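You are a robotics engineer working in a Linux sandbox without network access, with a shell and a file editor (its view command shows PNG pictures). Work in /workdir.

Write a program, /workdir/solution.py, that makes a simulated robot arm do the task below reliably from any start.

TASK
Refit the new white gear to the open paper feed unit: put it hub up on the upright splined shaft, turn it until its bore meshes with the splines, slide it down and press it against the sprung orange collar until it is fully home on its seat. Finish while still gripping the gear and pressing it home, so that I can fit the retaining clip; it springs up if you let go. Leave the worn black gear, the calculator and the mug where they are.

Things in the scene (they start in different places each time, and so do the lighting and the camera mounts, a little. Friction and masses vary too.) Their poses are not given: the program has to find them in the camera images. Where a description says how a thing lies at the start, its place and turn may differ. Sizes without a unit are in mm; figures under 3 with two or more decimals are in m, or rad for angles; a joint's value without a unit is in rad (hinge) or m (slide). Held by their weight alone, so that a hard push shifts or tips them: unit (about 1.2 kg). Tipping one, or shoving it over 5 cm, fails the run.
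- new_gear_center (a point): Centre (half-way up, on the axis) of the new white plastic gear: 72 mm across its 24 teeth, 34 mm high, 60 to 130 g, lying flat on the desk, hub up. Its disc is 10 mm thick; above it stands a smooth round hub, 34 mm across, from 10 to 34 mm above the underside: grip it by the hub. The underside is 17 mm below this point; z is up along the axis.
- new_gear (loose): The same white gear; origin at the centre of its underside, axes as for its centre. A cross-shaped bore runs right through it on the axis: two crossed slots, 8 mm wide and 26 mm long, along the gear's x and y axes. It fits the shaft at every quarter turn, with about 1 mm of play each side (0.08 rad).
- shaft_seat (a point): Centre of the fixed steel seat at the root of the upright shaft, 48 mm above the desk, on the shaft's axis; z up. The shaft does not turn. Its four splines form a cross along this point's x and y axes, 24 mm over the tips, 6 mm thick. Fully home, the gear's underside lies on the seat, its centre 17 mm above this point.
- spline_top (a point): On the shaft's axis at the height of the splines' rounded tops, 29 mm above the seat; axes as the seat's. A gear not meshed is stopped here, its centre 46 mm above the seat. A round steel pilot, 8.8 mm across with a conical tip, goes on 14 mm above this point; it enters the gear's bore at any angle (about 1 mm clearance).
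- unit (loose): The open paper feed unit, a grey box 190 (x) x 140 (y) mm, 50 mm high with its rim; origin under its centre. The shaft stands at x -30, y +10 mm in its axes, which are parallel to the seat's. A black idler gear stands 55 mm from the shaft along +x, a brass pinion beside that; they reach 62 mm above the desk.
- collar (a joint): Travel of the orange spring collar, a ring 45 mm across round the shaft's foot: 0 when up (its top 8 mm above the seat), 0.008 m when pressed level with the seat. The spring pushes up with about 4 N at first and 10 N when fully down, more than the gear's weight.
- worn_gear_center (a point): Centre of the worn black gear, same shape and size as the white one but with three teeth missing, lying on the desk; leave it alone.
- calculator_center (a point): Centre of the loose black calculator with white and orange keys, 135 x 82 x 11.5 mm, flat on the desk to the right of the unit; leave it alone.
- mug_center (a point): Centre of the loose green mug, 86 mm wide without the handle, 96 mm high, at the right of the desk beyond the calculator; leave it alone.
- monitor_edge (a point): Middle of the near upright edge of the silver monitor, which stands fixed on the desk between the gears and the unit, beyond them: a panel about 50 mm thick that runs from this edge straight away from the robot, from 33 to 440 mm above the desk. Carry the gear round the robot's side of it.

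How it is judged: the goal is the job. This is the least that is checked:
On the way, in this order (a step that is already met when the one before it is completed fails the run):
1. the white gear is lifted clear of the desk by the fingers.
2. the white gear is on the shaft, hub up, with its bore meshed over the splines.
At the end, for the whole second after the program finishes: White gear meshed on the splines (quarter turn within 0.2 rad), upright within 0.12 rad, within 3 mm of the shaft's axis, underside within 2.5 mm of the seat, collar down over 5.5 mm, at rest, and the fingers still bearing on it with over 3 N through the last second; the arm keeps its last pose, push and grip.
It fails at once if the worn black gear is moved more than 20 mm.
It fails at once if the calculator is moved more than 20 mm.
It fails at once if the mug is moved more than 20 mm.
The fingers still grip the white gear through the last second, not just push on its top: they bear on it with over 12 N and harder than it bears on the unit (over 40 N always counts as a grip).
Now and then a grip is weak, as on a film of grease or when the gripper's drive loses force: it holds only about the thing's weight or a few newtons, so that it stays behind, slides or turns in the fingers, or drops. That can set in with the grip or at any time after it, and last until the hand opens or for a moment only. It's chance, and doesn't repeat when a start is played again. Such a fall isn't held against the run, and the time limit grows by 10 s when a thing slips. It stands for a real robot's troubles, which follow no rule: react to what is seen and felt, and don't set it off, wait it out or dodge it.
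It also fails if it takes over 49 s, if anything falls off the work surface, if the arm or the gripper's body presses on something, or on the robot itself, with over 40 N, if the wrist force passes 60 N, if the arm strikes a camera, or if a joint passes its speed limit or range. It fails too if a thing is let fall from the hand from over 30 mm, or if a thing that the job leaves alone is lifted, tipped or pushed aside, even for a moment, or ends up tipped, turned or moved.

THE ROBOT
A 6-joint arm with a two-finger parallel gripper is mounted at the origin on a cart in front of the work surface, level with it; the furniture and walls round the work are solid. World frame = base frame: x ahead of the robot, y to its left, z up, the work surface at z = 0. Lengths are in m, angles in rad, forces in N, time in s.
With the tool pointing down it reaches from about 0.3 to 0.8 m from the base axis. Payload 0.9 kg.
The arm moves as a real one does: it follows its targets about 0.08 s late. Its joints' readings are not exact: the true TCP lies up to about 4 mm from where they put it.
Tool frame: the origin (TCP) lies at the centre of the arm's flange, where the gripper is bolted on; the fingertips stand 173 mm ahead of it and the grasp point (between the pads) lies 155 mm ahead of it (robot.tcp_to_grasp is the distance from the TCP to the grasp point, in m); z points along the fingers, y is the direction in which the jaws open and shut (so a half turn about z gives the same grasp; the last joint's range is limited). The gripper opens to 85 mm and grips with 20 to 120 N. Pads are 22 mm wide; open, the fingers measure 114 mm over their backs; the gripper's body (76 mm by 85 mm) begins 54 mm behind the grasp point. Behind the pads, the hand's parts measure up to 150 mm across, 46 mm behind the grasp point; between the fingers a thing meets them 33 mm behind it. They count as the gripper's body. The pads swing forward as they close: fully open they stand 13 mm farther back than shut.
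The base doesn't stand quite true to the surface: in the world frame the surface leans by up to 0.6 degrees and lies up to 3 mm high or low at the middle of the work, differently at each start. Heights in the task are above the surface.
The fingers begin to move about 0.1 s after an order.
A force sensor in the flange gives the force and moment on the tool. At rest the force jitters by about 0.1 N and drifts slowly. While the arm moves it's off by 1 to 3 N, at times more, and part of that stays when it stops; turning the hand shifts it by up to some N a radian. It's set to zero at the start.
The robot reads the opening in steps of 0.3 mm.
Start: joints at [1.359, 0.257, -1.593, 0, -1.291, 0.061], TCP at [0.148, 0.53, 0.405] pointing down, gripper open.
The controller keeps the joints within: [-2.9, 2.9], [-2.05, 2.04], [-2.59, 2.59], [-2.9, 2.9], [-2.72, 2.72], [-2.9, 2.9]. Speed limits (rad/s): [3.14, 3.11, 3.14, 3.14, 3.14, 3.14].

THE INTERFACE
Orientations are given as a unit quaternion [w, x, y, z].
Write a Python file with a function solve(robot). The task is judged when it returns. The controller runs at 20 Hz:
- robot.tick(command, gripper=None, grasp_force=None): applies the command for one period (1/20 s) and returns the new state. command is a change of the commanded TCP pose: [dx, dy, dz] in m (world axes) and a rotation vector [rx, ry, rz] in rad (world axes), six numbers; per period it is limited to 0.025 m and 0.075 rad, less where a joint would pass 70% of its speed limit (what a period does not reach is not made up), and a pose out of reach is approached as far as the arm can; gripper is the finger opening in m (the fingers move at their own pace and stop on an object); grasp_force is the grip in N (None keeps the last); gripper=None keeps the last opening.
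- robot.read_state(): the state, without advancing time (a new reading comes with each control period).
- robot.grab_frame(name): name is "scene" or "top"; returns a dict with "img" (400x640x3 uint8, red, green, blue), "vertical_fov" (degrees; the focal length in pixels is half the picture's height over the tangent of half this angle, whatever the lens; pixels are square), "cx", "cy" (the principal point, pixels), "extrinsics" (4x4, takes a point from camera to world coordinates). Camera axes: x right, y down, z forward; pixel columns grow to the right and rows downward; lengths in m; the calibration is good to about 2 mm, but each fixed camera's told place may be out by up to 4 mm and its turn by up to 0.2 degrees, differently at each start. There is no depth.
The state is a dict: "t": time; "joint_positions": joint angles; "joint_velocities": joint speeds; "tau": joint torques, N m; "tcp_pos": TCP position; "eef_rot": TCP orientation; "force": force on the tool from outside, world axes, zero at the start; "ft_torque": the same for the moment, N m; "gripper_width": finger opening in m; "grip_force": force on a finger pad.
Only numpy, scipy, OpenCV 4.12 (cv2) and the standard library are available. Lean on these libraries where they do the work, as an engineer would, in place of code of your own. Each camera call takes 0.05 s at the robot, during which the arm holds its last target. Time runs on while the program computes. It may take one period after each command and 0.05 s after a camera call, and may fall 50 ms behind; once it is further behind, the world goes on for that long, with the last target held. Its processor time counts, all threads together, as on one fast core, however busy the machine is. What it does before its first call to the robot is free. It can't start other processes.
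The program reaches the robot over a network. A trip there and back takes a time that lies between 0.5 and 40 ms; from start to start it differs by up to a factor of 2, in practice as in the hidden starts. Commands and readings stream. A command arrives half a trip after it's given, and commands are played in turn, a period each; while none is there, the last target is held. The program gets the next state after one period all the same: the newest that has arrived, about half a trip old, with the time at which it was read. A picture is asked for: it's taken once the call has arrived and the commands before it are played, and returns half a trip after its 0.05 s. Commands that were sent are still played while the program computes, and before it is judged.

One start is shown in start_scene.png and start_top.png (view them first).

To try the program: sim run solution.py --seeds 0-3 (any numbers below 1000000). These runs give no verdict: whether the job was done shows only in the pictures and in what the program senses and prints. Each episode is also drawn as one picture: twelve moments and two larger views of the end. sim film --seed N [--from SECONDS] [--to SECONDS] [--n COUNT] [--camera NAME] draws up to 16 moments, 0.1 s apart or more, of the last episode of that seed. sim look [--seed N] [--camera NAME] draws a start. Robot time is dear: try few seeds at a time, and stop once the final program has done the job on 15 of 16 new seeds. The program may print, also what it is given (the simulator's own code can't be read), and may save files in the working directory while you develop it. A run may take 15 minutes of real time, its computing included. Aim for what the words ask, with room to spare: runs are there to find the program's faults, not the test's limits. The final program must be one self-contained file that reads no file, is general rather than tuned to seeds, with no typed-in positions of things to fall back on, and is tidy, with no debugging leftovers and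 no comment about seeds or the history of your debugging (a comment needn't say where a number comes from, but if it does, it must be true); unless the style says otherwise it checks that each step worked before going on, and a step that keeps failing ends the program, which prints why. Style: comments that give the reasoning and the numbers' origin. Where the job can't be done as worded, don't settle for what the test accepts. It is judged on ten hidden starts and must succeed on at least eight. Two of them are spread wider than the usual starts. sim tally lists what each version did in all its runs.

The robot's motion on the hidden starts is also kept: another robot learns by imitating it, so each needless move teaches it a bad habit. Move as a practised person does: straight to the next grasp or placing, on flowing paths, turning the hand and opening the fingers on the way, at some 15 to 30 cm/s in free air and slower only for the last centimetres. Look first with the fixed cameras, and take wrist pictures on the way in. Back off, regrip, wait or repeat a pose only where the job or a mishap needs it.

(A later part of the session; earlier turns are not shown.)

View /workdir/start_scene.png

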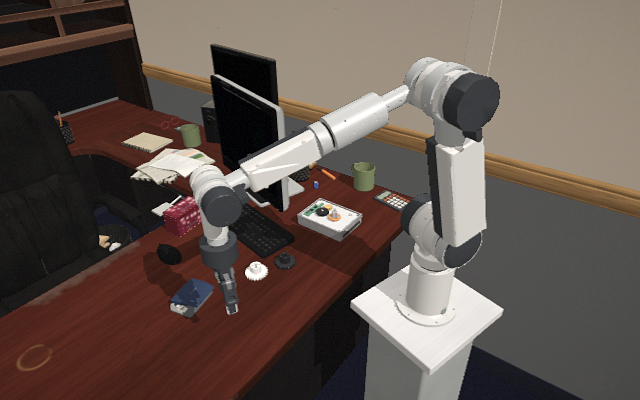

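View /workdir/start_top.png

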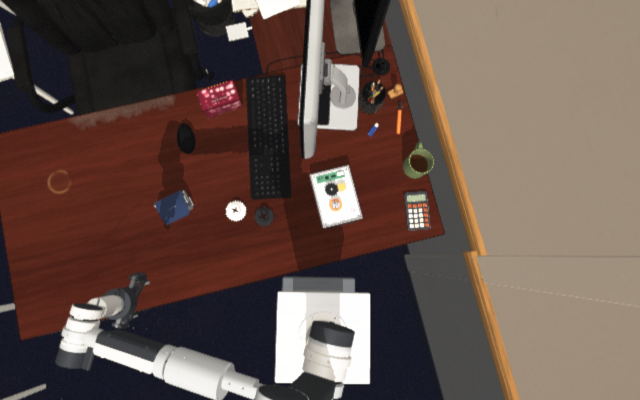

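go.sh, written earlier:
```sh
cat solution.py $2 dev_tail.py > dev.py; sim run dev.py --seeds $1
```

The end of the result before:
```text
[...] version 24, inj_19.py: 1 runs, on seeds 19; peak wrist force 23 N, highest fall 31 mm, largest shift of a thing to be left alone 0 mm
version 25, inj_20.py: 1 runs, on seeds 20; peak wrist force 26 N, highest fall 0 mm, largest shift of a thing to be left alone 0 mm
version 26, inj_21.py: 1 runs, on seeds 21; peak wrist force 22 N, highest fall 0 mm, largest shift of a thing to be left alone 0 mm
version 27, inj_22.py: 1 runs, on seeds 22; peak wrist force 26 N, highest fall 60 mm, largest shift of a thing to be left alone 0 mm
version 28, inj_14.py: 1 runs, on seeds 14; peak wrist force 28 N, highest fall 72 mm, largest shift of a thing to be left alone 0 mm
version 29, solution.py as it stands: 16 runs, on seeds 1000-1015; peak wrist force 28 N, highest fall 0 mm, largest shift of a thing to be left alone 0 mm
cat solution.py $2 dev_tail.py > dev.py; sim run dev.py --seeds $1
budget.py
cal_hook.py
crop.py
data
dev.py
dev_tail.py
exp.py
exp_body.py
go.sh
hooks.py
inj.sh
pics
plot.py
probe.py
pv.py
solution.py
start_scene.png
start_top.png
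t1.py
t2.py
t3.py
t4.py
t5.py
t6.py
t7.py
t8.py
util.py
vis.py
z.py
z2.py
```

```bash
cd /workdir && sim film --seed 1014 --from 6 --to 23 --n 16 --camera top; sim look --seed 1014 --camera top; sed -n 328,682p solution.py; cat dev_tail.py plot.py
```

```text
picture: /workdir/pics/part_2_1014.png
picture: /workdir/pics/look_2.png
    desk = bare_desk(plan)
    # Even in shade the silver edge is well up from black, which the keyboard beside it is not.
    black, bright = np.percentile(plan[..., 1][~desk], 10), np.median(plan[..., 0][desk])
    grey = (~desk & (plan[..., 1] > black + 0.35 * (bright - black))).astype(np.uint8)
    centre = shaft_xy - turned([*SHAFT_IN_UNIT, 0], shaft_angle)[:2]
    unit = cv2.boxPoints((tuple((centre - PLAN_ORIGIN) / PLAN_STEP),
                          tuple((2 * UNIT_HALF + 0.02) / PLAN_STEP), np.degrees(shaft_angle)))
    cv2.fillConvexPoly(grey, np.rint(unit).astype(np.int32), 0)
    strips = cv2.morphologyEx(grey, cv2.MORPH_OPEN, np.ones((9, 41), np.uint8))   # 22 x 100 mm
    places = PLAN_ORIGIN + PLAN_STEP * np.argwhere(strips)[:, ::-1]
    places = places[(places[:, 0] > min(gear_xy[0], shaft_xy[0]))
                    & ((places[:, 1] - gear_xy[1]) * (places[:, 1] - shaft_xy[1]) < 0)]
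    if not len(places):
        raise Failure("the monitor is not to be seen, so there is no safe way round it")
    near = places[:, 0].min()
    return np.array([near, places[places[:, 0] < near + 0.02, 1].mean()])


class Survey:
    """Weighs all that was seen and felt against the stated errors of cameras, desk and arm.

    Points are functions of the unknown errors `e`. The spreads are about half
    of each stated bound. All errors are small, so one linear step finds them.
    """

    def __init__(self, shaft_xy):
        self.shaft_xy = shaft_xy
        camera = [0.002] * 3 + [0.0016] * 3     # its place (4 mm) and turn (0.2 degrees)
        self.spreads = {
            "top": camera,
            "scene": camera,
            "desk": [0.002, 0.004, 0.004],      # height (3 mm) and lean (0.6 degrees)
            "arm": [0.0013] * 3,                # TCP error (4 mm in all); it swings with the arm
            "shaft": [0.1, 0.1],
        }
        self.misfits = []
        self.errors = {name: np.zeros(len(s)) for name, s in self.spreads.items()}

    def on_desk(self, e, xy):
        return np.r_[xy, e["desk"] @ np.r_[1, xy - self.shaft_xy]]

    def seat(self, e):
        return self.on_desk(e, self.shaft_xy + e["shaft"]) + SEAT_Z * UP

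    def new_gear(self, xy, flat=True):
        """The gear's underside wherever it lies now: near xy, flat on the desk or on something."""
        name = f"gear{len(self.spreads)}"
        self.spreads[name] = [0.1, 0.1, 0.0003 if flat else 0.03]
        self.errors[name] = np.zeros(3)
        return lambda e: self.on_desk(e, xy) + e[name]

    @staticmethod
    def hand(e, reading):
        return reading + turned(e["arm"], azimuth(reading))

    def gripped(self, gear, reading, yaw):
        """The fingers centre the gear across the jaws and leave it as it lay along the pads."""
        jaws = np.r_[heading(yaw + QUARTER), 0]

        def place(e):
            lying = gear(e)
            return lying + jaws * (jaws @ (self.hand(e, reading) - lying))
        return place

    @staticmethod
    def _pixel(e, view, point):
        ray = point - view.eye - e[view.name][:3]
        uvw = view.rays @ (ray - np.cross(e[view.name][3:], ray))
        return uvw[:2] / uvw[2]

    def saw(self, view, thing, above, uv, blur):
        """The point `above` over `thing` showed at pixel uv, to within `blur` pixels."""
        self.misfits.append(lambda e: (self._pixel(e, view, thing(e) + above * UP) - uv) / blur)

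    def stood(self, gear, reading, yaw, offset):
        """The hand was seen to stand `offset` along the pads from the gear, to about 1 mm."""
        pads = np.r_[heading(yaw), 0]
        self.misfits.append(lambda e: [(pads @ (self.hand(e, reading) - gear(e)) - offset) / 0.001])

    def touched(self, gear, reading):
        """The open fingertips met the disc; their length is known to about 1.5 mm."""
        self.misfits.append(lambda e: [(self.hand(e, reading)[2] - OPEN_TIPS - DISC_H - gear(e)[2]) / 0.0015])

    def expect(self, view, thing, z):
        """Where the view, taken at its word, would put the thing if it lay at height z."""
        return view.ground(self._pixel(self.errors, view, thing(self.errors)), z)

    def solve(self):
        spread = np.concatenate(list(self.spreads.values()))
        ends = np.cumsum([0] + [len(s) for s in self.spreads.values()])

        def unpack(x):
            x = x * spread
            return {name: x[a:b] for name, a, b in zip(self.spreads, ends, ends[1:])}

        def misfit(x):
            e = unpack(x)
            return np.concatenate([m(e) for m in self.misfits])

        zero = np.zeros(len(spread))
        slope = approx_fprime(zero, misfit, 1e-3)
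        self.errors = unpack(np.linalg.solve(slope.T @ slope + np.eye(len(zero)), -slope.T @ misfit(zero)))

    def reading(self, point):
        """What the arm reads when its TCP is truly at the point."""
        return point - turned(self.errors["arm"], azimuth(point))

    def in_hand(self, thing, reading):
        return thing(self.errors) - self.hand(self.errors, reading)


# ------------------------------------------------------------------ moving

def curve(points):
    """A smooth path from the first point to the last that leans towards those between."""
    degree = min(3, len(points) - 1)
    knots = np.r_[np.zeros(degree), np.linspace(0, 1, len(points) - degree + 1), np.ones(degree)]
    return BSpline(knots, np.array(points), degree)(np.linspace(0, 1, 150))


class Arm:
    """The hand, pointing down, with its commanded place and yaw and a zeroed wrist sensor."""

    def __init__(self, robot):
        self.robot, self.state = robot, robot.read_state()
        self.target = np.array(self.state["tcp_pos"])
        self.yaw = azimuth(Rotation.from_quat(self.state["eef_rot"], scalar_first=True).apply([1, 0, 0]))
        self.velocity = np.zeros(3)
        self.wrenches = deque([np.zeros(6)], maxlen=8)
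        self.zero = np.zeros(6)

    @property
    def place(self):
        return np.array(self.state["tcp_pos"])

    def step(self, move=(0, 0, 0), turn=0.0, opening=None):
        self.state = self.robot.tick([*move, 0, 0, turn], gripper=opening, grasp_force=GRIP)
        self.target = self.target + move
        self.yaw += turn
        self.velocity = np.asarray(move) / DT
        self.wrenches.append(np.r_[self.state["force"], self.state["ft_torque"]])

    def tare(self, count):
        self.zero = np.mean(list(self.wrenches)[-count:], axis=0)

    def load(self, count=1):
        return np.mean(list(self.wrenches)[-count:], axis=0) - self.zero

    def brake(self):
        while np.linalg.norm(self.velocity) > 0.04:
            self.step(self.velocity * DT * 0.6)
        self.step()

    def follow(self, path, yaw, end_speed=0.0, opening=None, watch=None):
        """Run along a path, easing off in bends and towards the end, turning on the way."""
        ds = np.maximum(np.linalg.norm(np.diff(path, axis=0), axis=1), 1e-9)
        s = np.r_[0, np.cumsum(ds)]
        bend = np.linalg.norm(np.diff(np.diff(path, axis=0) / ds[:, None], axis=0), axis=1) / ds[1:]
        turn, span = yaw - self.yaw, 0.9 * s[-1]            # the turn is over before the arrival
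        cruise = min(SPEED, TURN_RATE * span / (1.5 * abs(turn) + 1e-9))
        v2 = np.r_[0, np.minimum(cruise ** 2, 1.5 * ACCEL / (bend + 1e-9)), end_speed ** 2]
        gained = 2 * ACCEL * s
        v2 = np.minimum(np.minimum.accumulate(v2 - gained) + gained,
                        np.minimum.accumulate((v2 + gained)[::-1])[::-1] - gained)
        v = np.sqrt(np.maximum(v2, 0))
        t = np.r_[0, np.cumsum(2 * ds / (v[1:] + v[:-1]))]
        first_yaw = self.yaw
        for d in np.interp(np.linspace(0, t[-1], int(t[-1] / DT) + 2)[1:], t, s):
            u = min(d / span, 1)
            point = np.array([np.interp(d, s, axis) for axis in path.T])
            self.step(point - self.target, first_yaw + turn * u * u * (3 - 2 * u) - self.yaw, opening)
            if watch:
                watch()

    def glide(self, goal, watch=None):
        self.follow(curve([self.target, goal]), self.yaw, watch=watch)

    def side_load(self, count=1):
        """Read from the moment: over the long lever to the gear that is finer than
        the force reading, and shifts far less when the hand turns."""
        load = self.load(count)
        return np.array([-load[4], load[3]]) / LEVER

    def give(self, down, gain, turn=0.0):
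        """One period of going down while giving way sideways by `gain` m per N."""
        load, side = self.load(), self.side_load()
        way = heading(azimuth(side))
        excess = max(side @ way - 0.15 - 0.15 * max(load[2], 0), 0)     # beyond noise and friction
        # The joints stick until the target is up to 3 mm away; leading by much more only winds them up.
        room = max(0.004 - (self.target - self.place)[:2] @ way, 0)
        twist = np.sign(load[5]) * max(abs(load[5]) - 0.12, 0)
        self.step([*way * min(gain * excess, 0.0008, room), -down], turn + np.clip(0.05 * twist, -0.01, 0.01))

    def lead(self):
        """How far the target lies below the hand."""
        return self.place[2] - self.target[2]

    def feel_down(self, depth, force, watch=None, speed=CREEP):
        """Creep down until the push jumps by `force`; False if it doesn't within `depth`."""
        floor = self.target[2] - depth
        while self.target[2] > floor:
            earlier = np.median(self.wrenches, axis=0)
            self.step(-speed * DT * UP)
            if self.wrenches[-1][2] - earlier[2] > force:
                self.zero = earlier
                return True
            if watch:
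                watch()
        return False

    def open(self):
        for _ in range(14):
            self.step(opening=OPENING)
            if self.state["gripper_width"] > OPENING - 0.002:
                break

    def on_hub(self):
        """The 34 mm hub reads about 32 mm when squeezed."""
        return 0.028 < self.state["gripper_width"] < 0.037

    def firm(self):
        return self.on_hub() and self.state["grip_force"] > 0.7 * GRIP

    def close(self):
        """Shut the fingers; whether they then hold the hub firmly."""
        count = 0
        for _ in range(12):
            self.step(opening=0.0)
            count = count + 1 if self.firm() else 0
            if count == 2:
                return True
        return False


# ------------------------------------------------------------------ the job

class Job:
    """Each step checks its result and returns the step to take next, or None when done."""

    def __init__(self, robot):
        self.robot, self.arm = robot, Arm(robot)
        top, scene = View(robot, "top"), View(robot, "scene")
        self.white = whiteness(top)
        gear = find_gear(top, self.white)
        if gear is None:
            raise Failure("the white gear is not to be seen")
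        self.shaft, self.spline_angle = find_shaft(top)
        self.monitor = find_monitor(top, gear.xy, self.shaft, self.spline_angle)
        self.clutter = (~bare_desk(top.plan(2 * DISC_H))).astype(np.uint8)
        for plan in (self.clutter, self.white):     # both now show all but the gear
            cv2.circle(plan, plan_cell(gear.xy), round(0.042 / PLAN_STEP), 0, -1)

        survey = self.survey = Survey(self.shaft)
        survey.saw(top, survey.seat, COLLAR_TOP, top.pixel(self.shaft, COLLAR_Z), 0.15)
        aslant = trace_collar(scene, self.shaft)
        if aslant is not None:
            survey.saw(scene, survey.seat, COLLAR_TOP, scene.pixel(aslant, COLLAR_Z), 0.25)
        self.gear = survey.new_gear(gear.xy)
        survey.saw(top, self.gear, DISC_H, top.pixel(gear.xy, DISC_H), 0.12)
        survey.solve()

        self.bore_angle = gear.angle    # of the gear where it lies
        self.flat = True                # it lies flat on the desk
        self.grasp = None               # TCP reading and yaw at the last grasp on the desk
        self.home = None                # TCP reading with the gear fully home
        self.regripped = False          # at the shaft, since that grasp
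        self.mishaps = Counter()

    def run(self):
        step = self.reach
        while step:
            try:
                step = step()
            except Dropped:
                self.mishap("the gear slipped out of the fingers", SLIPS)
                self.arm.brake()
                step = self.regrip if self.over_shaft() else self.search
            except Weak:
                self.mishap("the grip went weak", SLIPS)
                step = self.set_down

    def mishap(self, what, limit=3):
        self.mishaps[what] += 1
        if self.mishaps[what] == limit:
            raise Failure(f"{what}, {limit} times over")
        print(f"{self.arm.state['t']:.1f} s: {what}")

    # ---- where things stand

    def turn(self):
        """The least turn that brings the bore into line with the splines."""
        return wrap(self.spline_angle - self.bore_angle, QUARTER)

    def height(self):
        """The held gear's underside above the seat."""
        return self.arm.place[2] - self.home[2]

    def over_shaft(self, within=0.012):
        return np.linalg.norm((self.arm.place - self.home)[:2]) < within

    def check_held(self):
        if self.arm.state["gripper_width"] < 0.027:
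            raise Dropped

    def check_firm(self):
        """Close to the shaft, the shaft is the nearest place to rest a weakly held gear."""
        self.check_held()
        if not self.arm.firm() and not self.over_shaft(0.13):
            raise Weak

    def monitor_gap(self, xy):
        """Distance from the monitor's middle plane, which runs on from its edge along x."""
        offset = xy - self.monitor
        return np.hypot(np.minimum(offset[..., 0], 0), offset[..., 1])

    def route(self, rise, goal, drop):
        """Up by `rise`, across, and down by `drop` onto the goal, round the monitor if need be."""
        start = self.arm.target
        out = [start, start + rise / 2 * UP, start + rise * UP] if rise else [start]
        into = [goal + drop * UP, goal + drop / 2 * UP, goal]
        # Try the two middle points at all sorts of detours towards the robot.
        detours = np.mgrid[0:0.2:0.02, 0:0.2:0.02].reshape(2, -1)
        points = np.repeat(np.array([*out, *np.linspace(out[-1], into[0], 4)[1:3], *into])[:, None],
                           detours.shape[1], axis=1)
        points[len(out):len(out) + 2, :, 0] -= detours
        paths = curve(points)
        # Take the shortest with room enough, or with as much as its ends have.
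        gaps = self.monitor_gap(paths[..., :2])
        shortfall = np.maximum(min(MONITOR_ROOM, gaps[0, 0], gaps[-1, 0]) - gaps.min(axis=0), 0)
        length = np.linalg.norm(np.diff(paths, axis=0), axis=2).sum(axis=0)
        return paths[:, np.argmin(length + 8 * shortfall)]

    def grasp_yaw(self, xy):
        """The hub is round, so take the yaw that keeps the fingers clear and the wrist easy."""
        arm = self.arm
        easy = arm.yaw + azimuth(xy) - azimuth(arm.target)      # the last joint need not move
        yaws = azimuth(xy) + np.radians(np.arange(-90, 90, 5))
        out, across = np.mgrid[0.044:0.075:0.004, -0.016:0.017:0.004].reshape(2, -1, 1)
        out, across = np.r_[out, -out], np.r_[across, across]
        fingers = xy + out * heading(yaws + QUARTER)[:, None] + across * heading(yaws)[:, None]
        cells = ((fingers - PLAN_ORIGIN) / PLAN_STEP).astype(np.float32)
        weight = np.exp(-np.abs(out[:, 0]) / 0.012)
        crowding = cv2.remap(self.clutter, cells, None, cv2.INTER_NEAREST) @ weight / weight.sum()
        # At the shaft, the knuckles (75 mm out) must also keep off the monitor.
        knuckle = 0.075 * heading(yaws + self.turn() + QUARTER)
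        squeeze = np.maximum(0.06 - self.monitor_gap(self.shaft + np.stack([knuckle, -knuckle])).min(axis=0), 0)
        # There the last joint (2.9 rad each way) must keep room for the meshing turn.
        wound = np.abs(azimuth(self.shaft) - yaws - self.turn()) > 2.4
        return yaws[np.argmin(20 * crowding + 50 * squeeze + 100 * wound + 0.3 * (yaws - easy) ** 2)]

    def sight_gear(self):
        """Take a scene picture, and trace the gear near where it is expected."""
        scene = View(self.robot, "scene")
        z = self.gear(self.survey.errors)[2]
        expected = self.survey.expect(scene, self.gear, z)

# ---- development wrapper: records everything, then calls the real solve
import pickle as _pk, sys as _sys, time as _time
_solve=solve
np.set_printoptions(precision=2,suppress=True,linewidth=200)
class _Rec:
    def __init__(s,r): s.r=r; s.log=[]; s.pics=[]; s.p=None; s.tcp_to_grasp=r.tcp_to_grasp; s.job=None; s.hook=globals().get('_HOOK')
    def read_state(s):
        st=s.r.read_state()
        if s.p is None: s.p=np.array(st['tcp_pos']); s.yaw=0
        return st
    def _tag(s):
        f=_sys._getframe(2); names=[]
        while f:
            o=f.f_locals.get('self')
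            if isinstance(o,Job): s.job=o; names.append(f.f_code.co_name) if f.f_code.co_name not in('run','check_held','settle','thread') else 0
            f=f.f_back
        return names[0] if names else ''
    def grab_frame(s,n):
        f=s.r.grab_frame(n); s.pics.append((s._tag(),n,f,s.r.read_state())); return f
    def tick(s,c,gripper=None,grasp_force=None):
        tag=s._tag()
        if s.hook: c,gripper,grasp_force=s.hook(s,tag,c,gripper,grasp_force)
        st=s.r.tick(c,gripper=gripper,grasp_force=grasp_force); st=dict(st,grip_force=10.0) if grasp_force==20 else st; st=dict(st,grip_force=60.0) if getattr(s,'fake',0) else st; s.p=s.p+c[:3]; s.yaw+=c[5]
        j=s.job; s.log.append((tag,s.p,s.yaw,st,j.arm.zero.copy(),None if j.home is None else j.home.copy())); return st
def solve(robot):
    r=_Rec(robot)
    try:
        _solve(r)
        if globals().get('_TAIL',1):
            for _ in range(20): r.tick(np.zeros(6))
    finally:
        key='%05d'%(abs(r.pics[0][2]['extrinsics'][0,3])*1e8%1e5)
        _pk.dump((r.log,r.pics),open('data/r%s.pkl'%key,'wb'))
        seq=[];last=None
        for l in r.log:
            if l[0]!=last: seq.append('%s@%.1f'%(l[0],l[3]['t'])); last=l[0]
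        print('log',key,' '.join(seq))
        l=r.log[-1]; st=l[3]
        if l[5] is not None: print('end t %.1f off'%st['t'],(st['tcp_pos']-l[5])*1e3,'F',st['force']-l[4][:3],'M',(st['ft_torque']-l[4][3:])*1e3,'grip %.0f w %.1f'%(st['grip_force'],st['gripper_width']*1e3),'sightings',len(r.job.survey.misfits))
        weak=[(round(l[3]['t'],2),l[0]) for l in r.log if l[0] in('carry','slide','press','sweep') and l[3]['grip_force']<40]
        if weak: print('weak',weak[0],weak[-1])
import pickle,sys,numpy as np
np.set_printoptions(precision=1,suppress=True,linewidth=200,floatmode='fixed')
log,pics=pickle.load(open('data/r%s.pkl'%sys.argv[1],'rb'))
t0,t1=map(float,sys.argv[2:4]); st=int(sys.argv[4]) if len(sys.argv)>4 else 1
for tag,p,yaw,s,zero,home in log[::st]:
    if t0<=s['t']<=t1: print('%-7s %.2f'%(tag[:7],s['t']),(s['tcp_pos']-(0 if home is None else home))*1e3,'%.3f'%yaw,(s['tcp_pos']-p)*1e3,s['force']-zero[:3],np.round((s['ft_torque']-zero[3:])*1e3).astype(int),'g%.0f w%.1f'%(s['grip_force'],s['gripper_width']*1e3))
```

View /workdir/pics/part_2_1014.png

```bash
cd /workdir && sh go.sh 1014
```

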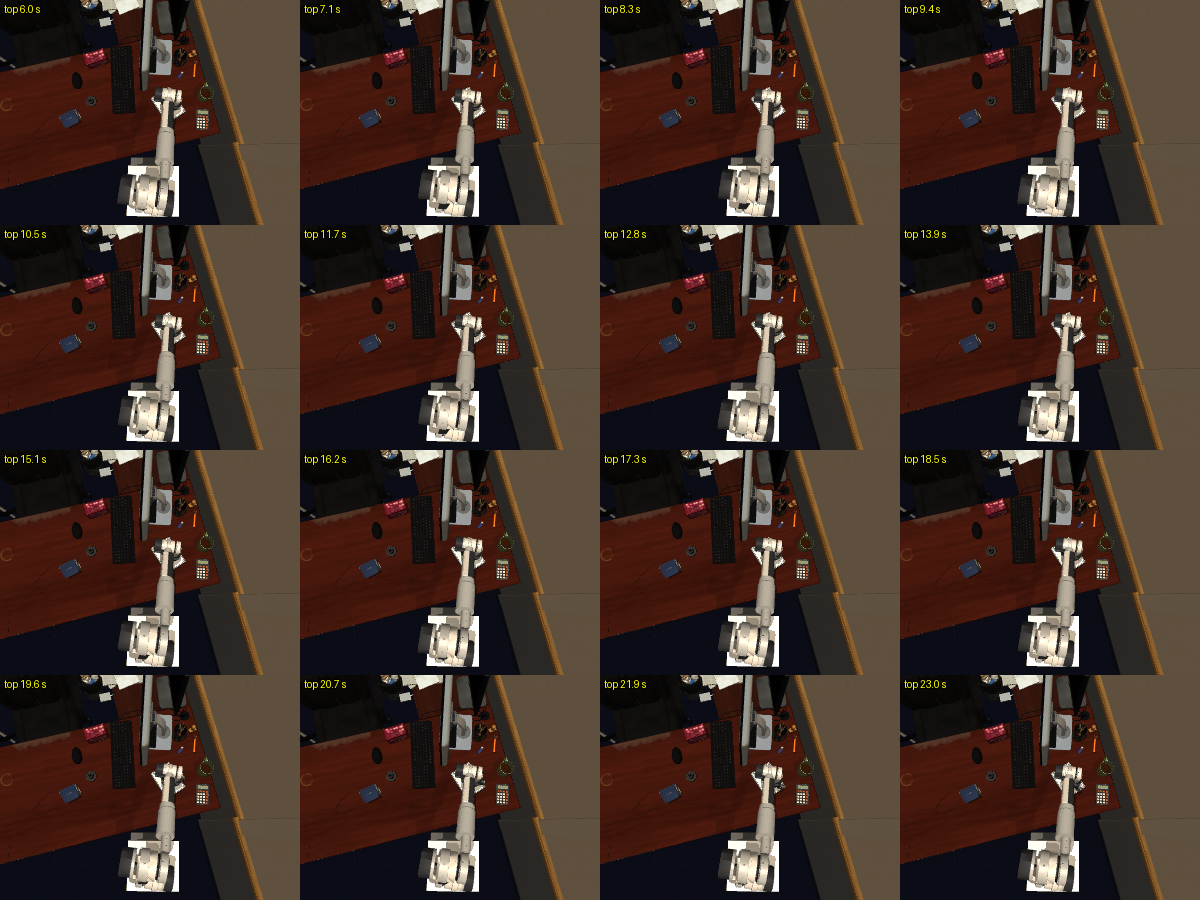

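```text
seed 1014: ran (11.3 s, 0.09 s of it while the program computed)
  peaks (forces smoothed over 0.04 s; joint_speed as a share of its limit): {'wrist_N': 21.93, 'joint_speed': 0.27}
  printed:
    The gear is home: collar felt for 8.0 mm, push 22 N, grip 62 N.
    log 49360 reach@0.2 touch_disc@2.4 pick@3.5 carry@4.0 slide@6.2 press@7.7 @9.1
    end t 10.0 off [-0.16  0.11  0.44] F [-4.54  0.42 21.48] M [221.6  874.52 -13.89] grip 62 w 32.0 sightings 7
seed 1014 drawn, picture: /workdir/pics/film_75_1014.png
1 run
```

```bash
cd /workdir && python3 -c "
import cv2,numpy as np
a=cv2.imread('pics/film_74_1014.png');b=cv2.imread('pics/film_75_1014.png')
def c(i,x0,y0,x1,y1,s): return cv2.resize(i[y0:y1,x0:x1],None,fx=s,fy=s,interpolation=cv2.INTER_CUBIC)
r1=np.hstack([c(i,285,835,395,925,5) for i in (a,b)])
r2=np.hstack([c(i,868,850,978,940,5) for i in (a,b)])
cv2.imwrite('pics/cmp1014.png',np.vstack([r1,r2]))
"; sim tally | tail -3
```

View /workdir/pics/cmp1014.png

```text
version 28, inj_14.py: 1 runs, on seeds 14; peak wrist force 28 N, highest fall 72 mm, largest shift of a thing to be left alone 0 mm
version 29, solution.py as it stands: 16 runs, on seeds 1000-1015; peak wrist force 28 N, highest fall 0 mm, largest shift of a thing to be left alone 0 mm
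version 30, dev.py: 1 runs, on seeds 1014; peak wrist force 22 N, highest fall 0 mm, largest shift of a thing to be left alone 0 mm
```

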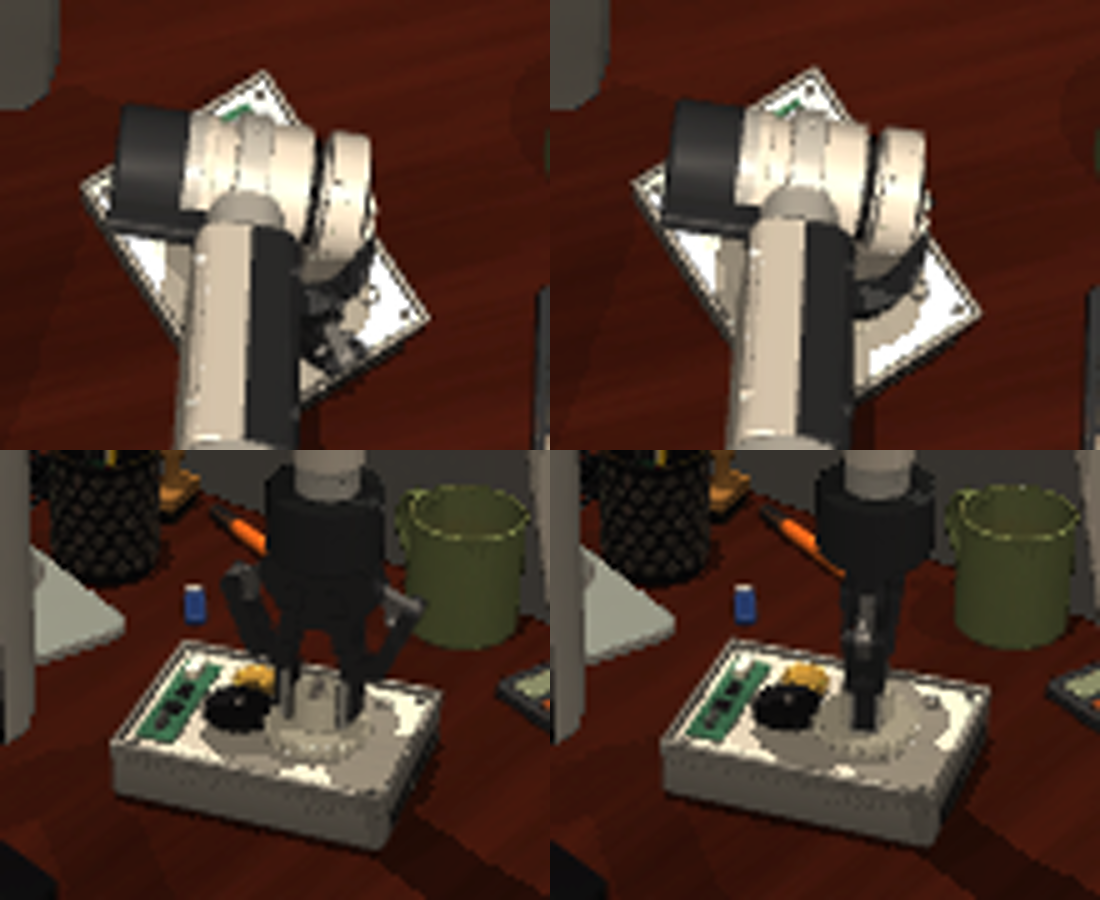

